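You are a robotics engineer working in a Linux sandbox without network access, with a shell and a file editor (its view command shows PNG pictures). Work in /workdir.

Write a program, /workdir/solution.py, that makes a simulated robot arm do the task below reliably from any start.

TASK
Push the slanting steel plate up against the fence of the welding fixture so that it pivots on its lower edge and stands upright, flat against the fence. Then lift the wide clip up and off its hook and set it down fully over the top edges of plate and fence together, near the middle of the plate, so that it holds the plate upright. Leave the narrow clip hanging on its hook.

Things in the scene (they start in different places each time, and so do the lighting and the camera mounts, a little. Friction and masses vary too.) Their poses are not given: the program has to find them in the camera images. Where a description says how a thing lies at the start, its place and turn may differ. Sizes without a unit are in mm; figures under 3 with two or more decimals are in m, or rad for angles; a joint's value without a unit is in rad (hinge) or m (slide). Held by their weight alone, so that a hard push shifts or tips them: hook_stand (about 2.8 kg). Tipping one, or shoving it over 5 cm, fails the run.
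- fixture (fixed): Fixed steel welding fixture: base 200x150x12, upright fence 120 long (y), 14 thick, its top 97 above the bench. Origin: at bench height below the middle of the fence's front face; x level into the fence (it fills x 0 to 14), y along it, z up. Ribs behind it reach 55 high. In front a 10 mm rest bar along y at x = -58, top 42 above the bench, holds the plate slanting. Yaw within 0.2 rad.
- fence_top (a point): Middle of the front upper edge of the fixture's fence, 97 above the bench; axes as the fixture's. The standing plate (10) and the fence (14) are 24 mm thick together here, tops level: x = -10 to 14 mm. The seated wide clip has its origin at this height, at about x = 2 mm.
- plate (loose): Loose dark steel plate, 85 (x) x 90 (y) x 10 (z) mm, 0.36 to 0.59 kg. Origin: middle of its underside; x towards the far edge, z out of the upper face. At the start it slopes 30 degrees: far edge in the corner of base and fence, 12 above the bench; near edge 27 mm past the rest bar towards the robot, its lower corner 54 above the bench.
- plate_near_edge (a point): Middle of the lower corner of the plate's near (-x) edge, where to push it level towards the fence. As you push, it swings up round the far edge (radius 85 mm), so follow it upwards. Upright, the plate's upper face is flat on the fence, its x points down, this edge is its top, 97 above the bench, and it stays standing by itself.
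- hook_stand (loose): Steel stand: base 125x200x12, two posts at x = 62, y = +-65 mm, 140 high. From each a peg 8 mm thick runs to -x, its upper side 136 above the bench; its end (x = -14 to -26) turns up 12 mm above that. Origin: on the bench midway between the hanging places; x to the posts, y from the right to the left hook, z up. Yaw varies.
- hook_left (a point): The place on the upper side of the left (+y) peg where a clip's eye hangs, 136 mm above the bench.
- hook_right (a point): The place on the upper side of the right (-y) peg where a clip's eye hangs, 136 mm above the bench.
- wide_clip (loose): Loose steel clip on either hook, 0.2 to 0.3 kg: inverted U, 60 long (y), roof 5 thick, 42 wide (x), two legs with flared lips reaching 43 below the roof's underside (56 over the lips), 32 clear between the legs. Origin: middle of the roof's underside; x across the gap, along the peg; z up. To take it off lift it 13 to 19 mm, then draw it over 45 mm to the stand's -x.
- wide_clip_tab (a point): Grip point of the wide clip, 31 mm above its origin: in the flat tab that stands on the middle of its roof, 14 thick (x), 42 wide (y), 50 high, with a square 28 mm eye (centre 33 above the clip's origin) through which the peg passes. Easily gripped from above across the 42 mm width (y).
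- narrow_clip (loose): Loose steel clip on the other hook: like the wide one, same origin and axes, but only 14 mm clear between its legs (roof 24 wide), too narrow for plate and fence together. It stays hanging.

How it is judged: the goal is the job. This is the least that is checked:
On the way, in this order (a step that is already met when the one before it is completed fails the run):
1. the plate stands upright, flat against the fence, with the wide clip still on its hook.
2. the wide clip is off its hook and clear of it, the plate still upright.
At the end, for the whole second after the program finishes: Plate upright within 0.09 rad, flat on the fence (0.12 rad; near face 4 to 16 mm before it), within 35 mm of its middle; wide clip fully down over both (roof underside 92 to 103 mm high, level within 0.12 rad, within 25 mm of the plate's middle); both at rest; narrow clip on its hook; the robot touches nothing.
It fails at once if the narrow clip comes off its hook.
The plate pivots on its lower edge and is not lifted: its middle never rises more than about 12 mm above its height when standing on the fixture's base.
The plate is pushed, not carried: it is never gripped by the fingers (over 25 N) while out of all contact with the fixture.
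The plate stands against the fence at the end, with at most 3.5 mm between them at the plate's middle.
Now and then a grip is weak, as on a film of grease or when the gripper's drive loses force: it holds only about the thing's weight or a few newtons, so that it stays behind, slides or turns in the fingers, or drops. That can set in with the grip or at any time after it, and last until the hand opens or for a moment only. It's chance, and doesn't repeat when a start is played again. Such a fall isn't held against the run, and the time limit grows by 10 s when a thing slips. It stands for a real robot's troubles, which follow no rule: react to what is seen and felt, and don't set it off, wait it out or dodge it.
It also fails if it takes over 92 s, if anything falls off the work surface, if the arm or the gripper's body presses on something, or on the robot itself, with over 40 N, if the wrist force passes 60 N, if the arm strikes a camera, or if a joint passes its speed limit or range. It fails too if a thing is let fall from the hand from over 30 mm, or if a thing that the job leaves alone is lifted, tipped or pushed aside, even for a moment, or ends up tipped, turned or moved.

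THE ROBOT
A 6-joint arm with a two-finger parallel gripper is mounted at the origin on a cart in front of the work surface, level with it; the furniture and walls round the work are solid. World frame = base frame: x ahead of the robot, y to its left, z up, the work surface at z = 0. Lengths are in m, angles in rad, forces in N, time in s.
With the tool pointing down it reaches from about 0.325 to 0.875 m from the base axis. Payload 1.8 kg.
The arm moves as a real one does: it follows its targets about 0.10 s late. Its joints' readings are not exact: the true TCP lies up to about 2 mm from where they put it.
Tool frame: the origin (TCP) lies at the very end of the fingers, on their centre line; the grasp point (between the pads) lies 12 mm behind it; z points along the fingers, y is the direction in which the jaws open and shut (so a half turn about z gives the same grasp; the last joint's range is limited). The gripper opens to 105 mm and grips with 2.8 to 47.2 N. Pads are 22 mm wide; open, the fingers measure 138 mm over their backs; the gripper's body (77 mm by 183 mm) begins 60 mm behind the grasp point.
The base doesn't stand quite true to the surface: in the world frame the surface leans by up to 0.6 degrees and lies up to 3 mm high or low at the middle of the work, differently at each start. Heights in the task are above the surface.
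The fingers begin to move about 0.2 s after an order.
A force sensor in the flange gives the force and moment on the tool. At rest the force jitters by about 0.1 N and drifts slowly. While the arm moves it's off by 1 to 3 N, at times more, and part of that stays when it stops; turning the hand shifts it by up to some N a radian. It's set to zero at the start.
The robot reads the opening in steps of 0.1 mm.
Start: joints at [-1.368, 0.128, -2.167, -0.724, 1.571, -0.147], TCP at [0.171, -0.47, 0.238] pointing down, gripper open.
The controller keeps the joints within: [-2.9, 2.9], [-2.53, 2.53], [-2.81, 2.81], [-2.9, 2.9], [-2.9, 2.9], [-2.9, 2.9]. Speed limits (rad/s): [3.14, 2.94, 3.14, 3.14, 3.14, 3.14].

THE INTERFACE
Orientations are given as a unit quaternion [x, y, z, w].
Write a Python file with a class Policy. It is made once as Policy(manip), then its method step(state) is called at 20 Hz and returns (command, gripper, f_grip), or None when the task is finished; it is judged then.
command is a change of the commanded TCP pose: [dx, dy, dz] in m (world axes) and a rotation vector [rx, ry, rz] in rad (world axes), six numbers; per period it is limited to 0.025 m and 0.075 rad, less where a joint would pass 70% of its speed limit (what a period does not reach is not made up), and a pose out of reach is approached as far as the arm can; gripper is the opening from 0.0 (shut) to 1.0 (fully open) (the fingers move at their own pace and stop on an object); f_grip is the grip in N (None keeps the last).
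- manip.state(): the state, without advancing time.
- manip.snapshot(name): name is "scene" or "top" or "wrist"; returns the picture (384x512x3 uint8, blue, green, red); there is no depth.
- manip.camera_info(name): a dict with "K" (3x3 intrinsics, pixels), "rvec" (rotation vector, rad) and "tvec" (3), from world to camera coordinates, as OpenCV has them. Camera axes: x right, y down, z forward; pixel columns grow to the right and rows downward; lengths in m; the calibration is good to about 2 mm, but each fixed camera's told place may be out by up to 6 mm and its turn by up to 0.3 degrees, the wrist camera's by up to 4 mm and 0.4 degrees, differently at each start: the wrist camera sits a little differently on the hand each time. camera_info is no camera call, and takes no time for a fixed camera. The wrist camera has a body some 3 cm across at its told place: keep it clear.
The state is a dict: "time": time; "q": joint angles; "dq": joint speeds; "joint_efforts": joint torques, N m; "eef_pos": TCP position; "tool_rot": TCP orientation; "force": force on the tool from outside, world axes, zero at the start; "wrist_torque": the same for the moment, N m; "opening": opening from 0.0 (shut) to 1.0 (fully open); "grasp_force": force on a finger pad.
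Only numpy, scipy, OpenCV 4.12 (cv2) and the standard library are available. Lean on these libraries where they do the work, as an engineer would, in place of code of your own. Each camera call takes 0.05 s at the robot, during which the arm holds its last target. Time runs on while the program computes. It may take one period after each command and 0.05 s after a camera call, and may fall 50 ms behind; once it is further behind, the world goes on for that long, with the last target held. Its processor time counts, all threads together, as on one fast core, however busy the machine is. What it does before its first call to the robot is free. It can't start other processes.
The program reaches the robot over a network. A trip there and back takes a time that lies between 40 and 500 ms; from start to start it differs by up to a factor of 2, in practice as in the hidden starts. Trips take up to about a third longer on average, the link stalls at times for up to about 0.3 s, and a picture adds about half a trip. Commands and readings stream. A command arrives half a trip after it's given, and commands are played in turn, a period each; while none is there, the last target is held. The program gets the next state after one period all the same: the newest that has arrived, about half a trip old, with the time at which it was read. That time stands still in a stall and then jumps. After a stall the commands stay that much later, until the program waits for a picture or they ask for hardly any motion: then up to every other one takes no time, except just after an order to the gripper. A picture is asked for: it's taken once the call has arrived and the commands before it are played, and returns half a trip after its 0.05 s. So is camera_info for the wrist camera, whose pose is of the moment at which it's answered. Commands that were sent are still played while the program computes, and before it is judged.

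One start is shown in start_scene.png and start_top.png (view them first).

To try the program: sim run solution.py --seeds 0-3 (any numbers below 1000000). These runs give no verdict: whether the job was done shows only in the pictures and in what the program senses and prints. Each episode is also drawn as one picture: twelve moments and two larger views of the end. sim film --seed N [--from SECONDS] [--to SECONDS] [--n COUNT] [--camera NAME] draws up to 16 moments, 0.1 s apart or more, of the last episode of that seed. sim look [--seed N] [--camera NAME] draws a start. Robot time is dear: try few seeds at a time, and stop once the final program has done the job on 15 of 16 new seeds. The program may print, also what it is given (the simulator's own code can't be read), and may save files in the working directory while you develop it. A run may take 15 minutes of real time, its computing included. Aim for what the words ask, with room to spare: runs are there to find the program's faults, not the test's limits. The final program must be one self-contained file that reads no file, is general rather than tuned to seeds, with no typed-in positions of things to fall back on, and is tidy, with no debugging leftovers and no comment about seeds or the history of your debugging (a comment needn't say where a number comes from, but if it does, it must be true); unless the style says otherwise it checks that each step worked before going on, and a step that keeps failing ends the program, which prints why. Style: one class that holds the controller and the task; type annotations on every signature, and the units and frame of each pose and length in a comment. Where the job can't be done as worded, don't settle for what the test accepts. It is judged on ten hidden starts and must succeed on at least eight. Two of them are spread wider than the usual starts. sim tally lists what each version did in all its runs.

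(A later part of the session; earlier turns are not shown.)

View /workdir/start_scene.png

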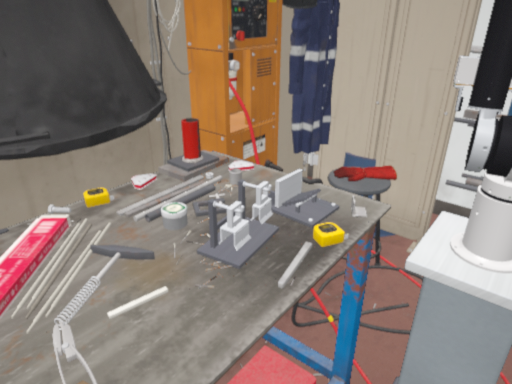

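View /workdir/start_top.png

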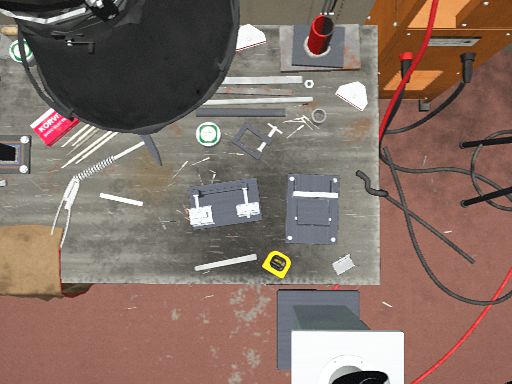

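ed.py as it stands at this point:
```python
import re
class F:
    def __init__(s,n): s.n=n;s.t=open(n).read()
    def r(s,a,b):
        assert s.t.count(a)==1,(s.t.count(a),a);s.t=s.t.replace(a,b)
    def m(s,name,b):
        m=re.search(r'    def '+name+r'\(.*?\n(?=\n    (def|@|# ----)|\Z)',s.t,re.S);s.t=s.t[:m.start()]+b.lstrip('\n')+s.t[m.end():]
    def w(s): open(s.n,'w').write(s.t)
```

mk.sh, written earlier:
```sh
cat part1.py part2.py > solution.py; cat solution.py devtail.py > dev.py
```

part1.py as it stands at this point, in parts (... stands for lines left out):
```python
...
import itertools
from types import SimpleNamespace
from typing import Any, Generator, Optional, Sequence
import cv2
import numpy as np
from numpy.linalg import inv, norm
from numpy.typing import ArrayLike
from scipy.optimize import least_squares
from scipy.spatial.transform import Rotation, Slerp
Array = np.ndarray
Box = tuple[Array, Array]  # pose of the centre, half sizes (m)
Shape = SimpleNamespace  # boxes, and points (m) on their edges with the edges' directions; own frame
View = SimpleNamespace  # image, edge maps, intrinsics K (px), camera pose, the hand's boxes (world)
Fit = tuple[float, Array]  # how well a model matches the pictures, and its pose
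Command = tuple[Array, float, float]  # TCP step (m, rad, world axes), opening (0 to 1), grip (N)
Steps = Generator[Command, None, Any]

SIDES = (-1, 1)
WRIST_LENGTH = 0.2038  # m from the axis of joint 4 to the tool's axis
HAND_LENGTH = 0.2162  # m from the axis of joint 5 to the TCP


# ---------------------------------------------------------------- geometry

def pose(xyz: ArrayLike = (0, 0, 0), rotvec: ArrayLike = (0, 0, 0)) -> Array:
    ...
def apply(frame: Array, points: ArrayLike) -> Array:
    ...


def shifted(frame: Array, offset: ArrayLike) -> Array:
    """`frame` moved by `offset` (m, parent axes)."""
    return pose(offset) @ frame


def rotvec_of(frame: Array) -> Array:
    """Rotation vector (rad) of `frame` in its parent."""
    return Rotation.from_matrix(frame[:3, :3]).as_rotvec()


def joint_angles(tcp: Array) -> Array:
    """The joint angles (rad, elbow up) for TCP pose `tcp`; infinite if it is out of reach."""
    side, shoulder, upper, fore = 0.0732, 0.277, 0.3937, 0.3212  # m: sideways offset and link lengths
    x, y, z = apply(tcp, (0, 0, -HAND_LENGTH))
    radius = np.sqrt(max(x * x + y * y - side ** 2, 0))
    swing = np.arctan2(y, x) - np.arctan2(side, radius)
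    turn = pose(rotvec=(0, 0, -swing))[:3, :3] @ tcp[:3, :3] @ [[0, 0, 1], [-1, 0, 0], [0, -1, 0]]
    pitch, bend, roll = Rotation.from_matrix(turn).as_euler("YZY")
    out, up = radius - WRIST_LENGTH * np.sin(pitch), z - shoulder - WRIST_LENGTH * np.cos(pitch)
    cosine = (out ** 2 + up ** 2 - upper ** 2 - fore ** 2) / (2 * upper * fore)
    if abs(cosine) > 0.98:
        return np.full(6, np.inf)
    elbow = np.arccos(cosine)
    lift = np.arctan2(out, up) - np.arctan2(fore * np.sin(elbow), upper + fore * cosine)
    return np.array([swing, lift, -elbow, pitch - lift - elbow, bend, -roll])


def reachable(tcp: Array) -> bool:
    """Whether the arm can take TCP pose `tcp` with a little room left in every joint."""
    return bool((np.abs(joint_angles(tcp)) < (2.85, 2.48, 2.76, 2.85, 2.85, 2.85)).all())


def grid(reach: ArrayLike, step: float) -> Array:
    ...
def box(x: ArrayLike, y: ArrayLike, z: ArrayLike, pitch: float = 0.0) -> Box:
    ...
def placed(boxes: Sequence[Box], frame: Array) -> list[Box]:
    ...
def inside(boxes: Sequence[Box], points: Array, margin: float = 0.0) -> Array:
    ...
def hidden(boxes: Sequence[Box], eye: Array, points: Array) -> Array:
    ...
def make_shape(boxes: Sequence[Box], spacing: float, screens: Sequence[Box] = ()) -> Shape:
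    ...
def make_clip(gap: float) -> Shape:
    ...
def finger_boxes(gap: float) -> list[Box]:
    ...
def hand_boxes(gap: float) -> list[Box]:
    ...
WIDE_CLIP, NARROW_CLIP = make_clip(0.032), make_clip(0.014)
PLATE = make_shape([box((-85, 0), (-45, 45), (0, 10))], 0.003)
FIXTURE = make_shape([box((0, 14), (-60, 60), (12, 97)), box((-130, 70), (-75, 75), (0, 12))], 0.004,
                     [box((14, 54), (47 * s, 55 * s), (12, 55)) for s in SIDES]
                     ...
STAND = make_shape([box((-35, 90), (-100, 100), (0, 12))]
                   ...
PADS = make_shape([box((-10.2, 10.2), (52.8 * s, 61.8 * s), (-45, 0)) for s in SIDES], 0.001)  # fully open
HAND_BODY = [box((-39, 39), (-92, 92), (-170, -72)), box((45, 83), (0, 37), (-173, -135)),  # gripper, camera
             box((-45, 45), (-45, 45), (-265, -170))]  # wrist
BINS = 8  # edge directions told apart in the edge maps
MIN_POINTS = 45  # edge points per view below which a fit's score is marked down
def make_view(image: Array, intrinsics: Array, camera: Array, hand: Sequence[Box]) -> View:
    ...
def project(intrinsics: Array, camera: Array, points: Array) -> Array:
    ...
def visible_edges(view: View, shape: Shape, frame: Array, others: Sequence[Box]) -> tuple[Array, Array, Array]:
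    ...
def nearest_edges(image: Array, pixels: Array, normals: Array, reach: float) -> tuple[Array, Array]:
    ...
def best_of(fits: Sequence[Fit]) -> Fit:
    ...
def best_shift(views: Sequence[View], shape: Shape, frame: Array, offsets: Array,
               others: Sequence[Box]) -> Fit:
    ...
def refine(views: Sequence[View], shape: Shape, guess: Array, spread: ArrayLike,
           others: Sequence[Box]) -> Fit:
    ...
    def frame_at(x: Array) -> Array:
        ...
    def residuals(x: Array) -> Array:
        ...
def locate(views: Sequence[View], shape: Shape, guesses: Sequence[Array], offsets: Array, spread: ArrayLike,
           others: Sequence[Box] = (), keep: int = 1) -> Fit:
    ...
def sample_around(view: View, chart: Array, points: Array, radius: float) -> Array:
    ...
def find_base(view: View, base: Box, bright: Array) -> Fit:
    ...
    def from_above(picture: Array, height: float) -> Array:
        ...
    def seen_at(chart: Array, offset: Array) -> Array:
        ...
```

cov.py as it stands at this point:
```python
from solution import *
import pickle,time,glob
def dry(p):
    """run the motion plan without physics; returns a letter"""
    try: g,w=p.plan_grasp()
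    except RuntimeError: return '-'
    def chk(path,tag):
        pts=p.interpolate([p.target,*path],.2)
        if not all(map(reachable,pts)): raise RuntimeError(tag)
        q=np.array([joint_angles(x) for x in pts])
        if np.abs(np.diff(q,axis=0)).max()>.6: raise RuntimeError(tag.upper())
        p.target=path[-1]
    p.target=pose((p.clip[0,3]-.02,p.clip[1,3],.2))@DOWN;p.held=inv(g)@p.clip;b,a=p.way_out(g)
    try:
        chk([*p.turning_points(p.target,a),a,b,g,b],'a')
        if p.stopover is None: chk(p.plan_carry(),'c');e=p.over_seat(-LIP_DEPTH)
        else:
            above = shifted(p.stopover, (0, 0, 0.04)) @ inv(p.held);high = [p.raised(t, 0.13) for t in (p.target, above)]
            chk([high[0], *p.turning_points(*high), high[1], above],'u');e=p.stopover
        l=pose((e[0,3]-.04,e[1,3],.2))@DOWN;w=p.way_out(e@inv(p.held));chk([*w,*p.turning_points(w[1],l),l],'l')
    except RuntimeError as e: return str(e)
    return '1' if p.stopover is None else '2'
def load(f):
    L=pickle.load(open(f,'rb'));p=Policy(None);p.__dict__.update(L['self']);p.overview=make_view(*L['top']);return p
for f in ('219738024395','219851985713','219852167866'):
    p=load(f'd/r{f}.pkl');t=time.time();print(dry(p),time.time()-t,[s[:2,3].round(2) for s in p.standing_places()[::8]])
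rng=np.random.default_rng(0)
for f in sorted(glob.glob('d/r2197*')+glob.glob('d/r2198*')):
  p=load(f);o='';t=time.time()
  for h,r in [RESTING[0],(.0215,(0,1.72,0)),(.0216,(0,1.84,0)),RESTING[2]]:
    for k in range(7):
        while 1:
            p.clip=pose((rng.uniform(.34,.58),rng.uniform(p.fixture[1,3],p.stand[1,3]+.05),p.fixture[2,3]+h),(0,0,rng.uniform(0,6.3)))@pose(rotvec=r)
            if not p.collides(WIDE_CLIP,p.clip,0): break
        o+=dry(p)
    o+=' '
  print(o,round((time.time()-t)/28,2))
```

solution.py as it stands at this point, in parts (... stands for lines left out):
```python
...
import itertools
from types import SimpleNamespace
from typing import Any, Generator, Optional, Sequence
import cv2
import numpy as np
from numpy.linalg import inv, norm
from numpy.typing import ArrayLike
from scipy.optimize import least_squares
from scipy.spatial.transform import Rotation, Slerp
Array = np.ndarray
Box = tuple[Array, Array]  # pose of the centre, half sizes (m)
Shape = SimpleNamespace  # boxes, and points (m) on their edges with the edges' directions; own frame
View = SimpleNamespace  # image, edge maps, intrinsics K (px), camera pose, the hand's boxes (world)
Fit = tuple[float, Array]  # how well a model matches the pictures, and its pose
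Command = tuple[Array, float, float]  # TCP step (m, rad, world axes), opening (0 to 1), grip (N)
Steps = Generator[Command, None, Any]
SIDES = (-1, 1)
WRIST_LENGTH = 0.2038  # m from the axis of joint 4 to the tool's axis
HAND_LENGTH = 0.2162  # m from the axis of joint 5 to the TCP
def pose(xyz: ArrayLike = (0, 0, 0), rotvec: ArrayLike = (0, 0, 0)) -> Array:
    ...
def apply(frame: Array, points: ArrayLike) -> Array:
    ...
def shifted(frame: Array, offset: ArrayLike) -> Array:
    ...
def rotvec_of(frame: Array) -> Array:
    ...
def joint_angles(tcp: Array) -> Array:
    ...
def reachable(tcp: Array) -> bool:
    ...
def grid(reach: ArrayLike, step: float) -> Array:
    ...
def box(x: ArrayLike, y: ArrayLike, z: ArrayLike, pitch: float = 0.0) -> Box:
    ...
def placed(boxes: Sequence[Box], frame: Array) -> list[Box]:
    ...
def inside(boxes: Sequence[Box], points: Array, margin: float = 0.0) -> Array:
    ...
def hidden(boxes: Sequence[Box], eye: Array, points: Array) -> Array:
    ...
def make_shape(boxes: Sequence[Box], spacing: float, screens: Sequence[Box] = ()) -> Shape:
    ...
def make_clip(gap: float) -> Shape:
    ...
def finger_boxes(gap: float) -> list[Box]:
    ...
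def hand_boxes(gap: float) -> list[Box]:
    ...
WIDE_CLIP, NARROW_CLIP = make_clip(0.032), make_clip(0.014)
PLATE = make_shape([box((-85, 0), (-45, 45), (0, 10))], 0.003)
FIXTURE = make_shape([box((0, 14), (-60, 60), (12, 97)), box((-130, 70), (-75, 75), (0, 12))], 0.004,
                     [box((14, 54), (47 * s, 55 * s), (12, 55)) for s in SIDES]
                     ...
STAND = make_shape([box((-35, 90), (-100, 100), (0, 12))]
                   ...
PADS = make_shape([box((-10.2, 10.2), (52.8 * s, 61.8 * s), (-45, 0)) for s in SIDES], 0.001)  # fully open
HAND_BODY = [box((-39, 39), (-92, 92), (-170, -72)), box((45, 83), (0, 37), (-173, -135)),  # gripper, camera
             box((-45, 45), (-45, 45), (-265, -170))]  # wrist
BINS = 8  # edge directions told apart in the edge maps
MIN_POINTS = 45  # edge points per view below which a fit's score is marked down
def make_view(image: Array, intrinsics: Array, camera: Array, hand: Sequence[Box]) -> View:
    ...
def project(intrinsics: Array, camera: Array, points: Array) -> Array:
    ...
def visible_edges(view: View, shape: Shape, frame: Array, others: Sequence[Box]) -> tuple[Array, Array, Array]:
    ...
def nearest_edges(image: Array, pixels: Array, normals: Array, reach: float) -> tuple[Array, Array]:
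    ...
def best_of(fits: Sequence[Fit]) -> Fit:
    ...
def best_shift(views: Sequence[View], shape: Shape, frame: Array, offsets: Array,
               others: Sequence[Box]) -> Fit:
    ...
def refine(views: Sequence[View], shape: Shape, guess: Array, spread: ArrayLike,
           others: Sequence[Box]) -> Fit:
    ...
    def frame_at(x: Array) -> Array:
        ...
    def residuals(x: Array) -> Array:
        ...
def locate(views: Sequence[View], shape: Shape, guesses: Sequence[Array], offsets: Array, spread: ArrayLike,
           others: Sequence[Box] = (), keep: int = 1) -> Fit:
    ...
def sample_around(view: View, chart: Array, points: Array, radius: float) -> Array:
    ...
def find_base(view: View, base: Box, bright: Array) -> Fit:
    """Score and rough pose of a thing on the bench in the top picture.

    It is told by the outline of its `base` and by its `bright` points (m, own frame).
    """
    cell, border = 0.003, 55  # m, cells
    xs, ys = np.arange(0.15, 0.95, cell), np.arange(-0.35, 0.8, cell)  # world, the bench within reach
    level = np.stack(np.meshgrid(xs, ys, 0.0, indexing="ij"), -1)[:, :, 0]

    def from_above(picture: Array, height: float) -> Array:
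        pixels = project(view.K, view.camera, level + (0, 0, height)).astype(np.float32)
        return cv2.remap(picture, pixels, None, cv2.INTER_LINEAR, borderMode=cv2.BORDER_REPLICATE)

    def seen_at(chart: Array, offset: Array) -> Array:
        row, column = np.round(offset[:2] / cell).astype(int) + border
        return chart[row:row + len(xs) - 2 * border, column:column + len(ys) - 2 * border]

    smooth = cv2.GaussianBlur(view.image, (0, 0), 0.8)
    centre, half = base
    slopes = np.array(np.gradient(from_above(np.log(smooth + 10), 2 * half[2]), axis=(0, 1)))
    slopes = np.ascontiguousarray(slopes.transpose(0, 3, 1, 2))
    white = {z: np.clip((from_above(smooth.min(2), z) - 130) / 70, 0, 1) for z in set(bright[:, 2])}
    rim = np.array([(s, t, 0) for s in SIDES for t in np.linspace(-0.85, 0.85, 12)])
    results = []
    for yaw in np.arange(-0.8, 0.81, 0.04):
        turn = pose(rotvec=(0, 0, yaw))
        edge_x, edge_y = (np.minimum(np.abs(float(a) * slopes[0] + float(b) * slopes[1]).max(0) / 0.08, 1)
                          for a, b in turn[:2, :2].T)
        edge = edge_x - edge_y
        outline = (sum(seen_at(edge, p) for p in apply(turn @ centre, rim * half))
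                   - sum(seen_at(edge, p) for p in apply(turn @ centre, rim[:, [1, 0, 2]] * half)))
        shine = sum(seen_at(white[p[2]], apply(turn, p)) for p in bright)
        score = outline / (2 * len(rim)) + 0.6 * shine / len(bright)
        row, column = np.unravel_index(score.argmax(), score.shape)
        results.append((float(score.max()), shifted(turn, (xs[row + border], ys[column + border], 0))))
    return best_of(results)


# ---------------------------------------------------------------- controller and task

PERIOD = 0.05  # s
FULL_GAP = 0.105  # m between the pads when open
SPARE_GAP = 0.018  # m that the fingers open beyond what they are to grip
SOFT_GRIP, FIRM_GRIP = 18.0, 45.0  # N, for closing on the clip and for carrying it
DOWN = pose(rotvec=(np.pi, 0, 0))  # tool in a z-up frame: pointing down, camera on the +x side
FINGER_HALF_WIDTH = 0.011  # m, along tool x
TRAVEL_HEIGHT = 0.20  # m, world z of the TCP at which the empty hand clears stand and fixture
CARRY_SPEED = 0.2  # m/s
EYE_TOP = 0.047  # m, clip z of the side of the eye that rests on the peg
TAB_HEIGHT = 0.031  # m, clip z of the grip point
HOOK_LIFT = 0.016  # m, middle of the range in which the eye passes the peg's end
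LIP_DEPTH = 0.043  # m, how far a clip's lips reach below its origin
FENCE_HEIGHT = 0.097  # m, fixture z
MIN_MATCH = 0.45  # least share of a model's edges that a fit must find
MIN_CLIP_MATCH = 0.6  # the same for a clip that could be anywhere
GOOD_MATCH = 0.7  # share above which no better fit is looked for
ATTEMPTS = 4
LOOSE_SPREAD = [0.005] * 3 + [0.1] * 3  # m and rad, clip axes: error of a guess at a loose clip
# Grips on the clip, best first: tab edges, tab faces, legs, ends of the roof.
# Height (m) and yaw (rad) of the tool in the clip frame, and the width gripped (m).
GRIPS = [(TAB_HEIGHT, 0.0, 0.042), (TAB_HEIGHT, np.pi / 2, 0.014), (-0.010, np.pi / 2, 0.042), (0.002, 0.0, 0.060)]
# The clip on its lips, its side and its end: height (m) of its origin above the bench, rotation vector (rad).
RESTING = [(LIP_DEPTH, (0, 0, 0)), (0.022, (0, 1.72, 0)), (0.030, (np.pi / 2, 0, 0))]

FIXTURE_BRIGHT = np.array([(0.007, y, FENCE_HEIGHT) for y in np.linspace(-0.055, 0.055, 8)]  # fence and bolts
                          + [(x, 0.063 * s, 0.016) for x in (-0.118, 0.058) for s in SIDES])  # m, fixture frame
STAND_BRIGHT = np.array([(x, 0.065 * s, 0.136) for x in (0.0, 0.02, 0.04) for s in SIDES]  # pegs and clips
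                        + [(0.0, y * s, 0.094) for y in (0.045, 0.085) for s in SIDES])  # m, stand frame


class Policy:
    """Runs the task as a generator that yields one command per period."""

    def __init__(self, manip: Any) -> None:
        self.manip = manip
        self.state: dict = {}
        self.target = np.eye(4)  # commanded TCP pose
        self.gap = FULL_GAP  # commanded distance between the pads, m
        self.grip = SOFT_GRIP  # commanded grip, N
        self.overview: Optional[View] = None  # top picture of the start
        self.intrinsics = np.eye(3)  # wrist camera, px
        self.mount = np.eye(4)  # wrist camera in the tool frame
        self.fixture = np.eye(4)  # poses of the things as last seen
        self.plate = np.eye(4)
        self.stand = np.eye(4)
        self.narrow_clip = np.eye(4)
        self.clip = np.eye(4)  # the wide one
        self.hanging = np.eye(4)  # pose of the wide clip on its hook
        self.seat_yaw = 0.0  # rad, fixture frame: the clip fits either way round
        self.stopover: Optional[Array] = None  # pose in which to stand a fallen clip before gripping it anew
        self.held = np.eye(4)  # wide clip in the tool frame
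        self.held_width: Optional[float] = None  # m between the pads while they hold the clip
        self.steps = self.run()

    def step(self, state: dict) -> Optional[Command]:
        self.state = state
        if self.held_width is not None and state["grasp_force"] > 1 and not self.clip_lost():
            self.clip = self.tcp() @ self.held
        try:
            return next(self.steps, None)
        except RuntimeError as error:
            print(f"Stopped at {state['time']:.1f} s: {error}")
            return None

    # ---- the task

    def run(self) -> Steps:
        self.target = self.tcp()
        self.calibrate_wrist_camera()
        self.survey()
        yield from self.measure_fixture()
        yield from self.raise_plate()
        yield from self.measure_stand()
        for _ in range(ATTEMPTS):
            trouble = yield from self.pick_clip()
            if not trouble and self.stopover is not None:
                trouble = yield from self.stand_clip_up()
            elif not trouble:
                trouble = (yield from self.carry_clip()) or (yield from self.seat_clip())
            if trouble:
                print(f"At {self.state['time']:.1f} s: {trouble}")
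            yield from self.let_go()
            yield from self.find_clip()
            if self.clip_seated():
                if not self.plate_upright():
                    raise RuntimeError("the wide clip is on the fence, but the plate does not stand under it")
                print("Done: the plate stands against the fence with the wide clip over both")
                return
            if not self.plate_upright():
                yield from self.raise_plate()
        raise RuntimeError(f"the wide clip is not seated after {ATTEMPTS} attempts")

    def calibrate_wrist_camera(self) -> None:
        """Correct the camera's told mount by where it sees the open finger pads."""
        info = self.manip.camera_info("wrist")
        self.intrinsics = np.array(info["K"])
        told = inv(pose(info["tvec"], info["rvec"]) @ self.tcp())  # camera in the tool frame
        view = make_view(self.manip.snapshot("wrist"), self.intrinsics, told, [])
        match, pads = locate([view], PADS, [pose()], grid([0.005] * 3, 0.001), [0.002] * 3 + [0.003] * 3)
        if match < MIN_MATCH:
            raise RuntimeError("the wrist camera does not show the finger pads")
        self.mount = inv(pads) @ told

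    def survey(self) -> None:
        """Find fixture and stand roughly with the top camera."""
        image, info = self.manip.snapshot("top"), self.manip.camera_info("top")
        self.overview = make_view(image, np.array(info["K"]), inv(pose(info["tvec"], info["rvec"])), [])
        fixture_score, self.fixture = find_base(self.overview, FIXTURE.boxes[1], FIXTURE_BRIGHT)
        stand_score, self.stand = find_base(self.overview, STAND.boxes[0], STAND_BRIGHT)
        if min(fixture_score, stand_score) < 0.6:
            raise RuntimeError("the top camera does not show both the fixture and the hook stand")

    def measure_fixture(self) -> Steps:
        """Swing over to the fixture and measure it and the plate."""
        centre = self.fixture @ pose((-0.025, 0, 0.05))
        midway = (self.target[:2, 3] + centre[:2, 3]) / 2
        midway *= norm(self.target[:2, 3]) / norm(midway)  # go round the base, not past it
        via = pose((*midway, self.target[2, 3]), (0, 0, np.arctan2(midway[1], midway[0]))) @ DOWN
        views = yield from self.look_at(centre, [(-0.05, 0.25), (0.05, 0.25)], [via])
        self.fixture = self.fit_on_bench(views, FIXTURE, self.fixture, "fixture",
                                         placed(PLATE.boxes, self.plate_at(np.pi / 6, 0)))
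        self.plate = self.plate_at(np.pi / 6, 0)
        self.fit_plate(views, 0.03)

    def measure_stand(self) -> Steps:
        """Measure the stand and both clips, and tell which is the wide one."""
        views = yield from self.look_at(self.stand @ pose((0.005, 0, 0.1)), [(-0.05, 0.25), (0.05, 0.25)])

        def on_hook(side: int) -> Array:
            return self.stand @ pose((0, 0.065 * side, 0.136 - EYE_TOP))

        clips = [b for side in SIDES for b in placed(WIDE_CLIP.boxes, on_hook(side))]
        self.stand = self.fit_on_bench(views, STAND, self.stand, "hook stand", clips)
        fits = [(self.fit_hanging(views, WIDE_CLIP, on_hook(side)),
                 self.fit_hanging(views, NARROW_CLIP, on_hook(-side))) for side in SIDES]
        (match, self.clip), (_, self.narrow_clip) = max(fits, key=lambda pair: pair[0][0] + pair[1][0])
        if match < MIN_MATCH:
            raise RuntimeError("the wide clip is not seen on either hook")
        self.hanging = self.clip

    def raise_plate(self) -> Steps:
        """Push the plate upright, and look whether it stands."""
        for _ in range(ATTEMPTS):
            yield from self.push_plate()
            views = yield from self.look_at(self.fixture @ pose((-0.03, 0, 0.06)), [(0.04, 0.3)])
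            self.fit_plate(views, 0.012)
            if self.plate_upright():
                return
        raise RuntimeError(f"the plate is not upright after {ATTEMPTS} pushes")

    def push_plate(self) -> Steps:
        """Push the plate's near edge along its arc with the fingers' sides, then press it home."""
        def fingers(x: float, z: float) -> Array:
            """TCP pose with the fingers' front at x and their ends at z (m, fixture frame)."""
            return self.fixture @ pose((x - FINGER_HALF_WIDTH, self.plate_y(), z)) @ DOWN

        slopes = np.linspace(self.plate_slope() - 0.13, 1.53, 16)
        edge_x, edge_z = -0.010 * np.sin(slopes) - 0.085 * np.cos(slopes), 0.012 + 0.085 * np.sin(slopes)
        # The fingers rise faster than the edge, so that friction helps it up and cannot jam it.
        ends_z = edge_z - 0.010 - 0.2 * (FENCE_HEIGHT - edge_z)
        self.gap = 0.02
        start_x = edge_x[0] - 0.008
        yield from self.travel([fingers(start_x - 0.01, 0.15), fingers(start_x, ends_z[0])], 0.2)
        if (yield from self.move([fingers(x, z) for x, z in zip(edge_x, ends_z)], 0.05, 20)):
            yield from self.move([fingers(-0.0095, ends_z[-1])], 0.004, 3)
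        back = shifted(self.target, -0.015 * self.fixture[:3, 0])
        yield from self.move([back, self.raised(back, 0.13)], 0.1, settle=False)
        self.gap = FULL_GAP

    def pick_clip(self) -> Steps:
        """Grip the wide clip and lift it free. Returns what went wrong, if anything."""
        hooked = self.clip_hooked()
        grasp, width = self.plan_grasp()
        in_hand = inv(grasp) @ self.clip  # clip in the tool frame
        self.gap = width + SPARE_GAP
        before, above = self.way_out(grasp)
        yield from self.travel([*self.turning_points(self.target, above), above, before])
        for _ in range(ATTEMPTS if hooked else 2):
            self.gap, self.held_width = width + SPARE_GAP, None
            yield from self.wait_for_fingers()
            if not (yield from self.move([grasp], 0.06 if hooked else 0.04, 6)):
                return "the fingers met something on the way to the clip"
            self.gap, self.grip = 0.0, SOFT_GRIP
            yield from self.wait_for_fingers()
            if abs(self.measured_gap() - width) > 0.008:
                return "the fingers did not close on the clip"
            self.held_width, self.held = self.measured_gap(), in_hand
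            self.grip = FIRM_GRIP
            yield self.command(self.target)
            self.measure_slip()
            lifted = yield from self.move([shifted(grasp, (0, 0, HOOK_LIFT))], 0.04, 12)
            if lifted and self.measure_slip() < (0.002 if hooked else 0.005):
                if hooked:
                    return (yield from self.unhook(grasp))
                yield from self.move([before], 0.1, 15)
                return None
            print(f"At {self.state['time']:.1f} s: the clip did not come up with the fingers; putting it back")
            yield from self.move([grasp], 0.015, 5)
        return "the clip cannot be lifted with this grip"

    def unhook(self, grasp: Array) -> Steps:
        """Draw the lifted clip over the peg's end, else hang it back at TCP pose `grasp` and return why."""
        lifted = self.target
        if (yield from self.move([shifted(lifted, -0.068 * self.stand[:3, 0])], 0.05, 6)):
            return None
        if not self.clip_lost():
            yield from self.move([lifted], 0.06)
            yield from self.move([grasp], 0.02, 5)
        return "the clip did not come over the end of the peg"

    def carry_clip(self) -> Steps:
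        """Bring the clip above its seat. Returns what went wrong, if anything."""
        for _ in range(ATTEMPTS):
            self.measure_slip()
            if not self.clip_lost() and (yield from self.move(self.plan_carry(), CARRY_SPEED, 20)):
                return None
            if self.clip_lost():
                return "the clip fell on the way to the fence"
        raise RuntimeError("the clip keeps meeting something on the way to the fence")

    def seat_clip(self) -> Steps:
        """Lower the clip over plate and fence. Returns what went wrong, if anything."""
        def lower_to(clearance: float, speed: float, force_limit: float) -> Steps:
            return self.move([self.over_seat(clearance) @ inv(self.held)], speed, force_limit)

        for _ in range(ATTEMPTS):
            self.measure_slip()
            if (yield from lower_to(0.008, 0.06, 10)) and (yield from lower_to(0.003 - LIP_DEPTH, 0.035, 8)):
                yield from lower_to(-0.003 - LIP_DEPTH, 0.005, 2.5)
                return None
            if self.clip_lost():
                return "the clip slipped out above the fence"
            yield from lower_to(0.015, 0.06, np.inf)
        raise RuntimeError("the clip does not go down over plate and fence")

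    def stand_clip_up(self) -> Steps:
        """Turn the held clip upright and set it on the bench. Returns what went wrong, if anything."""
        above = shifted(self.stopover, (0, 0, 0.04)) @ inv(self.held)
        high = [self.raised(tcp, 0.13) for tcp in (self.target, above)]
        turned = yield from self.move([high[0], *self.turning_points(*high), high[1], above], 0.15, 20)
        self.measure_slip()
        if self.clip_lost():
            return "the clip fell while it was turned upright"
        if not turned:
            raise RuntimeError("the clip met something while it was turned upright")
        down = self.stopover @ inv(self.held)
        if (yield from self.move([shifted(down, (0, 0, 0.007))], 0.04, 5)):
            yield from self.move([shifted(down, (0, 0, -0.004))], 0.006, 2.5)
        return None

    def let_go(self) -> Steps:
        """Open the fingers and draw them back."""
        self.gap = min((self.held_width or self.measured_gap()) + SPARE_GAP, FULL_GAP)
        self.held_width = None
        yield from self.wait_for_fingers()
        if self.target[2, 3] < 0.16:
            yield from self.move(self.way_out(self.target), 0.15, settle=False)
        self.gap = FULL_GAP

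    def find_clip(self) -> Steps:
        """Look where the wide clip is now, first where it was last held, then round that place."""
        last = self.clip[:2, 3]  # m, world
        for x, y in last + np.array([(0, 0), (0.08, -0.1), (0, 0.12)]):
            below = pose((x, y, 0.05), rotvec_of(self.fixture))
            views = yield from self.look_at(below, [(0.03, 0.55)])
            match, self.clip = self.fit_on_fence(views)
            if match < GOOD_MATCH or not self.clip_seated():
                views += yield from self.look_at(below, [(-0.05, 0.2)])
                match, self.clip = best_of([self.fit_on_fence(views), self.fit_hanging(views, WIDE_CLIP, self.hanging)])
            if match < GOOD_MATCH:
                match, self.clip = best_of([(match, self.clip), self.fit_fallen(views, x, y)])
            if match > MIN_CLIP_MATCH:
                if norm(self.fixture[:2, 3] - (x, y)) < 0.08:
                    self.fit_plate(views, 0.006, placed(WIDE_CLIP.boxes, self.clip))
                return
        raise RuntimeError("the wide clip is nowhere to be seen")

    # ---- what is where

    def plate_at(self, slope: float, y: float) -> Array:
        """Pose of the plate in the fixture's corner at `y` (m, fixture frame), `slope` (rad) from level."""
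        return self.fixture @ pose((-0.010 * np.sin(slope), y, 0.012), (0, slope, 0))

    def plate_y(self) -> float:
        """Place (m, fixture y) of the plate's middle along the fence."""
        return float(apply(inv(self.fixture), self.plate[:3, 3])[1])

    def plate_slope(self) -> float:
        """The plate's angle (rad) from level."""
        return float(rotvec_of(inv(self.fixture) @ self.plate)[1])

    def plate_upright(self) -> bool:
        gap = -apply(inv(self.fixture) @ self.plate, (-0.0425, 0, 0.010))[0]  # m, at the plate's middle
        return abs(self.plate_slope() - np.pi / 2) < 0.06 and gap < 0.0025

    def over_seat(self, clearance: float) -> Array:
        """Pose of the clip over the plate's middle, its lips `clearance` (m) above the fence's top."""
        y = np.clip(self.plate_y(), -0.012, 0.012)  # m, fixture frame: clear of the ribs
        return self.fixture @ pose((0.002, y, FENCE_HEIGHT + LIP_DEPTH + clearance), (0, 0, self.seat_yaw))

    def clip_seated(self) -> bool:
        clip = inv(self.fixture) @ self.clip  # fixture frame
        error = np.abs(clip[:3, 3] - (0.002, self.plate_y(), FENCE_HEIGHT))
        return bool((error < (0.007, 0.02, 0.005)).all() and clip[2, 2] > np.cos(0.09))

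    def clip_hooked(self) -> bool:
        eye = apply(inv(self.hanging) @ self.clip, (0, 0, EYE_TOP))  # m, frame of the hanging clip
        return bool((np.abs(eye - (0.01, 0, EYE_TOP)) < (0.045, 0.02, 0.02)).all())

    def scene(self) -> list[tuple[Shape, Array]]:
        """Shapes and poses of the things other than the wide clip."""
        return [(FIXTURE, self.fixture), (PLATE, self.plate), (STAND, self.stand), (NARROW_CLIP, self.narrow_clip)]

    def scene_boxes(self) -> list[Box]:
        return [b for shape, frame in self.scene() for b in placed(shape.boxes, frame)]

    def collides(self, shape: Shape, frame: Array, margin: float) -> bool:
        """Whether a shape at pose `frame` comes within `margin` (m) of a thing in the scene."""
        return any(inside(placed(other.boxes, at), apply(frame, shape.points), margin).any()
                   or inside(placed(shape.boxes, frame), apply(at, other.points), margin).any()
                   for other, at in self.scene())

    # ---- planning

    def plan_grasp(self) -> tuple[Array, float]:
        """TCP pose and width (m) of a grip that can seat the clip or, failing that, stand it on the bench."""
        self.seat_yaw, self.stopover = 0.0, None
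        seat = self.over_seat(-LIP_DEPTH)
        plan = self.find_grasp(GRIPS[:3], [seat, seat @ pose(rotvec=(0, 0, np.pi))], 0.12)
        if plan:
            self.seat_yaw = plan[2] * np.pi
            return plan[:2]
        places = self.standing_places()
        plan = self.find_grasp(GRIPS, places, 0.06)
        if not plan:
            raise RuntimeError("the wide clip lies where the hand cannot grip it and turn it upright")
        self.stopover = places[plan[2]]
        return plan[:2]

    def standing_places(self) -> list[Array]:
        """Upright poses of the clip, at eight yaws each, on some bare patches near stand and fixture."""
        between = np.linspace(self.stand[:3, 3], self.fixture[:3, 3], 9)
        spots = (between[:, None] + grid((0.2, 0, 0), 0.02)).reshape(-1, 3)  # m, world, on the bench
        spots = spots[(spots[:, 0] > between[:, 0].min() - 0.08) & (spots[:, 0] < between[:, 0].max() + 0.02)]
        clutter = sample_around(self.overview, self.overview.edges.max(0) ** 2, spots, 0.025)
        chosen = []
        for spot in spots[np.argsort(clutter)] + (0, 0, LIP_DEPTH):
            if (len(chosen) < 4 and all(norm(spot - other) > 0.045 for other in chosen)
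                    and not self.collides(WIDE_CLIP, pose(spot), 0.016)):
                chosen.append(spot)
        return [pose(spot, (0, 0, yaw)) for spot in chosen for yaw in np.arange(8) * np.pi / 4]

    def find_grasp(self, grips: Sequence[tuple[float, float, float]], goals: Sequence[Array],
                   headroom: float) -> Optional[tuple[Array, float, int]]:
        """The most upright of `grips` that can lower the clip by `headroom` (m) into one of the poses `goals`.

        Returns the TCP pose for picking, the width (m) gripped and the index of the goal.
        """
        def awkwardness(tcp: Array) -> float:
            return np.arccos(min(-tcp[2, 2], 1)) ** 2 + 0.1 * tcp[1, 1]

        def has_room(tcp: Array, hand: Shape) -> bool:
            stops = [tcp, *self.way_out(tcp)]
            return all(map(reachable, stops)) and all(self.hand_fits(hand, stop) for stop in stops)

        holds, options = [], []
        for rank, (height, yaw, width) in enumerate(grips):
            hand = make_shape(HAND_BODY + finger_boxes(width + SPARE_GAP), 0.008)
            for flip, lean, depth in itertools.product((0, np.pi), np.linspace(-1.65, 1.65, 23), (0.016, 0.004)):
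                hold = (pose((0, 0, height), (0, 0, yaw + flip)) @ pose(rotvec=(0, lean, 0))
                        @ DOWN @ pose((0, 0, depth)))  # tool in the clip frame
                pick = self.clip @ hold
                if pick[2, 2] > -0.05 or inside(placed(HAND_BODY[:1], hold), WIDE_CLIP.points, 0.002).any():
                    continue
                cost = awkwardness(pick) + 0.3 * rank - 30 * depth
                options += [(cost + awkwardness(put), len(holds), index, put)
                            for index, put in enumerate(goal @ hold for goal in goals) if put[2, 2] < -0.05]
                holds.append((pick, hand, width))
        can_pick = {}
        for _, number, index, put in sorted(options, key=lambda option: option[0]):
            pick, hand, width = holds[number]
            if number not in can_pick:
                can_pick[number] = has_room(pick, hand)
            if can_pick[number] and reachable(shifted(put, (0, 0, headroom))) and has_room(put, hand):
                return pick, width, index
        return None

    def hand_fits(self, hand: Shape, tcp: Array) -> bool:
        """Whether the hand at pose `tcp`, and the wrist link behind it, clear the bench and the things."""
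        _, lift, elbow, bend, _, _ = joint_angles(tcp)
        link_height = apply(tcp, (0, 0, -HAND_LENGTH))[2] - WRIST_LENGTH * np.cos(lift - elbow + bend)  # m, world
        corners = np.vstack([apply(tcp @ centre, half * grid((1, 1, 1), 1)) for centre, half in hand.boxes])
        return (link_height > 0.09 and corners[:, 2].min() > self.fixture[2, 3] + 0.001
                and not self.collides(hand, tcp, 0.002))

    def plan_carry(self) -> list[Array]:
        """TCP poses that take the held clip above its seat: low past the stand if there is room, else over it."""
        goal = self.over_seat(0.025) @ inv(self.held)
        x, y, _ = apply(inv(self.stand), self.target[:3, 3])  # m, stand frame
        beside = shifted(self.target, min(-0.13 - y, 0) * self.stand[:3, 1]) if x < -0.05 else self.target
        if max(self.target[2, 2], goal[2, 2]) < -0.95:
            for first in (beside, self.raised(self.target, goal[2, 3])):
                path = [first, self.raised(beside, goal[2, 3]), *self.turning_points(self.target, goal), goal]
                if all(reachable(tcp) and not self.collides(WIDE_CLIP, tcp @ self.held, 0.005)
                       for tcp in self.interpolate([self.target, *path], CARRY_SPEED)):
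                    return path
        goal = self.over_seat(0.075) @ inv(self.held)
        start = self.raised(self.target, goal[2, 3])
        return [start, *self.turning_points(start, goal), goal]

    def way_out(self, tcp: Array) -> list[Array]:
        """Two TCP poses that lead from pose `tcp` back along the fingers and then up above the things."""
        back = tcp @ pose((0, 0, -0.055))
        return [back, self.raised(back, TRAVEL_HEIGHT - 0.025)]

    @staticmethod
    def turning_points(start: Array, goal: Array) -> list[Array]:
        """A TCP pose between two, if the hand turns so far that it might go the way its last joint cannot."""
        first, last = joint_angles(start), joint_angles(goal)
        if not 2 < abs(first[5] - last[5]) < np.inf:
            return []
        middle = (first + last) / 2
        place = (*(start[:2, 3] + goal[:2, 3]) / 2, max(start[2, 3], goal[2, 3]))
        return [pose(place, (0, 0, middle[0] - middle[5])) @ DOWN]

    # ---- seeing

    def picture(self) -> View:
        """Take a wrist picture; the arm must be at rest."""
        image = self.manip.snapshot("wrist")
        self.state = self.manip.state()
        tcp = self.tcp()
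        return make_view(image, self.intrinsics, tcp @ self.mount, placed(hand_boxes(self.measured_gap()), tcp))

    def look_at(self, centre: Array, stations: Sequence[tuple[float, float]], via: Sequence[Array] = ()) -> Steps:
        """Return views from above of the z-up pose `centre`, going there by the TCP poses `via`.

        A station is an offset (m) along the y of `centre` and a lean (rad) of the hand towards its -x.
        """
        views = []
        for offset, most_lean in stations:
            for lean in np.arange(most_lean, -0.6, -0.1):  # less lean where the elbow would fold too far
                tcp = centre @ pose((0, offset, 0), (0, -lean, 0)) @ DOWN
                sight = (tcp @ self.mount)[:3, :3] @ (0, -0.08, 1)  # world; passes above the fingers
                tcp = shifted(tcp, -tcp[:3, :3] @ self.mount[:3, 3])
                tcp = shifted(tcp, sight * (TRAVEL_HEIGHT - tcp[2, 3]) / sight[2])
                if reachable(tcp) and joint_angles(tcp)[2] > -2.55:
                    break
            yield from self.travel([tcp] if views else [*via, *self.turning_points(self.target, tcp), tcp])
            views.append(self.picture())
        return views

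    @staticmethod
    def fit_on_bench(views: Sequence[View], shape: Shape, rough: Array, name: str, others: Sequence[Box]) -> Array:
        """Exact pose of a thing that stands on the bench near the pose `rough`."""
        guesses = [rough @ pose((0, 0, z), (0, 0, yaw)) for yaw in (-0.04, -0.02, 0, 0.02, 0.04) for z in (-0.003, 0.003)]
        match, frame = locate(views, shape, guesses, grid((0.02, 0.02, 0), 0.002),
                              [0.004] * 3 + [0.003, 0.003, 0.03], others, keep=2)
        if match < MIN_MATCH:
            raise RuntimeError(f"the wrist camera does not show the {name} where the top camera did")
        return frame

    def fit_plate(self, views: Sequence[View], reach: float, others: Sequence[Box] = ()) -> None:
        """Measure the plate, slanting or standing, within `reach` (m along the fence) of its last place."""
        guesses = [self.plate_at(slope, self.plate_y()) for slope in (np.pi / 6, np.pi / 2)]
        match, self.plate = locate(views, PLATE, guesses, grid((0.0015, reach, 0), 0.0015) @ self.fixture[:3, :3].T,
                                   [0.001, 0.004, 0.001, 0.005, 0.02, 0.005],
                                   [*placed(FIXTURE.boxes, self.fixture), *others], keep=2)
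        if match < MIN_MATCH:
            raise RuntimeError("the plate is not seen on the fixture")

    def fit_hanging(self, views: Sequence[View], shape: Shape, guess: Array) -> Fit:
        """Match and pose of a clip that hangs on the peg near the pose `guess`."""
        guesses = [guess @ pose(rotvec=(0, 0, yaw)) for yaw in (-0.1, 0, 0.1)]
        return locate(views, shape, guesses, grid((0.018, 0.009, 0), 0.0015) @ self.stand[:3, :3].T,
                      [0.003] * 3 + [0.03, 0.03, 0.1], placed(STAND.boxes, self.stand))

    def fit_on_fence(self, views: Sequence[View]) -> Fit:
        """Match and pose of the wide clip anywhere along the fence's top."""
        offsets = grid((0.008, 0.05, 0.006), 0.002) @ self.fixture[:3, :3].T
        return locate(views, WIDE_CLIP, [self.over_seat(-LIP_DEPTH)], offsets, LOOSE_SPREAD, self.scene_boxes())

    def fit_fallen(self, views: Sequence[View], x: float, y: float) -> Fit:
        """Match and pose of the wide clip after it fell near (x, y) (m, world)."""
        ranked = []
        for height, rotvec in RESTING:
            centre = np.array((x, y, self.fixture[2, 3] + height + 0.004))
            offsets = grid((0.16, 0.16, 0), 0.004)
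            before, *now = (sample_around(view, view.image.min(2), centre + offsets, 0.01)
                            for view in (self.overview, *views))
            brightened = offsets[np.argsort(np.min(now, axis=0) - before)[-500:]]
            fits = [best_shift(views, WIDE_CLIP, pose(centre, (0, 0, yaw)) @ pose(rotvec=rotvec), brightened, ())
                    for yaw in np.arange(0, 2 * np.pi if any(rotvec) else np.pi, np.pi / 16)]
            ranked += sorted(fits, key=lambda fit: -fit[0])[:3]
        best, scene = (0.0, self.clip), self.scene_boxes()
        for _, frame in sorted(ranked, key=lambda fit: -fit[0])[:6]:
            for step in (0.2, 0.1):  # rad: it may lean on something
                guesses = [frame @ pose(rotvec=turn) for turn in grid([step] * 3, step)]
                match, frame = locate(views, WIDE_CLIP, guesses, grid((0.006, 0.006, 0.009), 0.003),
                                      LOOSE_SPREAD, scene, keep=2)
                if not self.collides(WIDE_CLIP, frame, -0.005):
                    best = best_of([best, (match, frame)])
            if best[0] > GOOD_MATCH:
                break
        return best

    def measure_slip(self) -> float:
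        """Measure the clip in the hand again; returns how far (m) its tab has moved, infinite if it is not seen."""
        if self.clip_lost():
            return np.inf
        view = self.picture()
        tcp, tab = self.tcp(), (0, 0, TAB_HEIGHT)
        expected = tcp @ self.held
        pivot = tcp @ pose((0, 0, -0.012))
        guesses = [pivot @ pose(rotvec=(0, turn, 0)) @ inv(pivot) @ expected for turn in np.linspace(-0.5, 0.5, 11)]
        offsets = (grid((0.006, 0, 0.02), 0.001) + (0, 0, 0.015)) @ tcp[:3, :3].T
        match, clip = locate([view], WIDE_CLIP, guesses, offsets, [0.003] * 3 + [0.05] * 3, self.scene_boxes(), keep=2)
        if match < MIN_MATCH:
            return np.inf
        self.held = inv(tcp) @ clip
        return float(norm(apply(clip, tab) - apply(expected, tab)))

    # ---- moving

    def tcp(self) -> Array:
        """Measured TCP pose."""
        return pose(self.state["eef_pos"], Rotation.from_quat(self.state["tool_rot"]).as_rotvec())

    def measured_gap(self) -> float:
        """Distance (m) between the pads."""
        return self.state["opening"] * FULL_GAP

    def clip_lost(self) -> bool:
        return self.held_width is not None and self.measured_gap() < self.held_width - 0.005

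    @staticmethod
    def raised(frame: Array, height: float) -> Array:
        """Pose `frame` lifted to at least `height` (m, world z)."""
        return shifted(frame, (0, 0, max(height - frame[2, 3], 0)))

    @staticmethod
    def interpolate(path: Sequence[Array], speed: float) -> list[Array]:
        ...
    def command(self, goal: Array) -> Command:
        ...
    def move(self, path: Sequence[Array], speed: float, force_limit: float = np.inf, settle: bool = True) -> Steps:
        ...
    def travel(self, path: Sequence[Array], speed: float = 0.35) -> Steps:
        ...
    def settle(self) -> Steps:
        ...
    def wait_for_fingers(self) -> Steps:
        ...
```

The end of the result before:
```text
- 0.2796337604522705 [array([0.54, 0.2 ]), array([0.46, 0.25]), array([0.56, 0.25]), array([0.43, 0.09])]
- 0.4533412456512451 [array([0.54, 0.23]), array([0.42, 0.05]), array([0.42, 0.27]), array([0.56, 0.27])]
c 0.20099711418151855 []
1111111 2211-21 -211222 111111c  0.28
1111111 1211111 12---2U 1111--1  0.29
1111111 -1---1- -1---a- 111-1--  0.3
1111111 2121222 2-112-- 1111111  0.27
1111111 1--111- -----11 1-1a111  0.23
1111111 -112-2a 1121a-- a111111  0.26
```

```bash
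cd /workdir; export OPENBLAS_NUM_THREADS=1; python3 - <<'E'
from ed import F
f=F('part1.py')
f.r('''    side, shoulder, upper, fore = 0.0732, 0.277, 0.3937, 0.3212  # m: sideways offset and link lengths
''','''    side, shoulder, upper, fore = ARM_LINKS
''')
f.r("WRIST_LENGTH = ","ARM_LINKS = (0.0732, 0.277, 0.3937, 0.3212)  # m: sideways offset, shoulder height, upper arm, forearm\nWRIST_LENGTH = ")
f.r("def reachable(",'''def tcp_at(angles: Array) -> Array:
    """TCP pose for the joint angles (rad)."""
    side, shoulder, upper, fore = ARM_LINKS
    origins = [(0, 0, 0), (0, side, shoulder), (0, 0, upper), (0, 0, fore), (0, 0, WRIST_LENGTH), (0, 0, 0)]
    axes = np.array([(0, 0, 1), (0, 1, 0), (0, -1, 0), (0, 1, 0), (0, 0, 1), (0, -1, 0)])
    last = np.linalg.multi_dot([pose(origin, axis * angle) for origin, axis, angle in zip(origins, axes, angles)])
    return last @ pose((0, -HAND_LENGTH, 0), (np.pi / 2, 0, 0)) @ pose(rotvec=(0, 0, np.pi / 2))


def reachable(''')
f.w()
f=F('part2.py')
f.m('turning_points','''
    def turning_points(start: Array, goal: Array) -> list[Array]:
        """TCP poses between two that make a large turn of the hand the way its joints can, without dipping."""
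        first, last = joint_angles(start), joint_angles(goal)
        if not np.isfinite([first, last]).all() or np.abs(first - last)[4:].max() < 0.8:
            return []
        return [raised(tcp_at(angles), min(start[2, 3], goal[2, 3])) for angles in np.linspace(first, last, 8)[1:-1]]
''')
a=f.t.index('    @staticmethod\n    def raised');b=f.t.index('    @staticmethod\n    def interpolate')
f.t=(f.t[:a]+f.t[b:]).replace('self.raised(','raised(')
f.m('plan_grasp','''
    def plan_grasp(self) -> tuple[Array, float]:
        """TCP pose and width (m) of a grip that can seat the clip or, failing that, put it down handier."""
        self.seat_yaw, self.stopover = 0.0, None
        seats = [self.over_seat(-LIP_DEPTH) @ pose(rotvec=(0, 0, yaw)) for yaw in (0, np.pi)]
        plan = self.find_grasp(self.clip, GRIPS[:3], seats)
        if plan:
            self.seat_yaw = plan[2] * np.pi
            return plan[:2]
        spots = self.bare_spots()
        goals = [pose(spot + (0, 0, LIP_DEPTH), (0, 0, yaw)) for spot in spots for yaw in np.arange(8) * np.pi / 4]
        plan = self.find_grasp(self.clip, GRIPS, goals)
        if not plan:  # lay it down as it lies, but with room round it and its tab pointing sideways
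            height, rotvec = RESTING[1 if abs(self.clip[2, 0]) > abs(self.clip[2, 1]) else 2]
            lying = pose((0, 0, height), rotvec)
            heading = np.arctan2(lying[1, 2], lying[0, 2])  # rad, world: of the tab
            goals = [pose(spot, (0, 0, yaw - heading)) @ lying for spot in spots for yaw in (-1.8, -1.1, 1.4, 2.1)]
            handy = itertools.islice((goal for goal in goals if self.find_grasp(goal, GRIPS[:3], seats)), 3)
            goals = [goal @ pose(rotvec=(0, 0, yaw)) for goal in handy for yaw in (0, np.pi)]
            plan = self.find_grasp(self.clip, GRIPS, goals)
        if not plan:
            raise RuntimeError("the wide clip lies where the hand cannot grip it and turn it upright")
        self.stopover = goals[plan[2]]
        return plan[:2]
''')
f.r('''standing_places(self) -> list[Array]:
        """Upright poses of the clip, at eight yaws each, on some bare patches near stand and fixture."""''','''bare_spots(self) -> list[Array]:
        """A few places (m, world) on the bench near stand and fixture that have room for the clip."""''')
f.r("np.argsort(clutter)] + (0, 0, LIP_DEPTH):","np.argsort(clutter)]:")
f.r("pose(spot), 0.016","pose(spot + (0, 0, LIP_DEPTH)), 0.016")
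f.r("return [pose(spot, (0, 0, yaw)) for spot in chosen for yaw in np.arange(8) * np.pi / 4]","return chosen")
f.r('''grips: Sequence[tuple[float, float, float]], goals: Sequence[Array],
                   headroom: float) ->''','''clip: Array, grips: Sequence[tuple[float, float, float]],
                   goals: Sequence[Array]) ->''')
f.r("can lower the clip by `headroom` (m) into one","can take the clip from pose `clip` to one")
f.r("pick = self.clip @ hold","pick = clip @ hold")
f.r("reachable(shifted(put, (0, 0, headroom))) and ","")
f.r('''            return all(map(reachable, stops)) and all(self.hand_fits(hand, stop) for stop in stops)''','''            return (all(map(reachable, [*stops, raised(tcp, tcp[2, 3] + 0.1)]))
                    and all(self.hand_fits(hand, stop) for stop in stops))''')
f.r("(goal for goal in goals if self.find_grasp(goal, GRIPS[:3], seats)), 3)","(goal for goal in goals if not self.collides(WIDE_CLIP, goal, 0.004)\n                                      and self.find_grasp(goal, GRIPS[:3], seats)), 3)")
f.t=f.t.replace('stand_clip_up','set_clip_down')
f.r("Turn the held clip upright and set it on the bench.","Turn the held clip and set it on the bench at its stopover.")
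f.t=f.t.replace("while it was turned upright","while it was turned")
f.r('''        start = raised(self.target, goal[2, 3])
''','''        starts = [raised(self.target, goal[2, 3] - less) for less in (0, 0.02, 0.04, 0.06)]
        start = next(filter(reachable, starts), starts[0])
''')
f.r("raised(tcp, tcp[2, 3] + 0.1)","shifted(tcp, (0, 0, 0.12))")
f.w()
f=F('part1.py')
f.r("def rotvec_of",'''def raised(frame: Array, height: float) -> Array:
    """Pose `frame` lifted to at least `height` (m, world z)."""
    return shifted(frame, (0, 0, max(height - frame[2, 3], 0)))


def rotvec_of''');f.w()
E
sh mk.sh; sed -i 's/p.raised/raised/; s/,\[s\[:2,3\].round(2) for s in p.standing_places()\[::8\]\]//; '"s/else '2'/else '2' if p.stopover[2,2]>.9 else '3'/" cov.py; python3 -c "
from solution import *
q=np.array([.3,.6,-2,-1,1.2,2]);print(joint_angles(tcp_at(q)))"; python3 cov.py
```

```text
[ 0.3  0.6 -2.  -1.   1.2  2. ]
3 1.3702270984649658
- 1.0475823879241943
1 0.2650740146636963
1111111 2211-21 3211222 1111111  0.35
1111111 1211111 1233322 1111--1  0.46
1111111 -1---1- -1---1- 111-1--  0.37
1111111 2121222 23112-- 1111111  0.43
1111111 1--111- -----11 1-1a111  0.3
1111111 311232a 1121a33 a111111  0.42
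```

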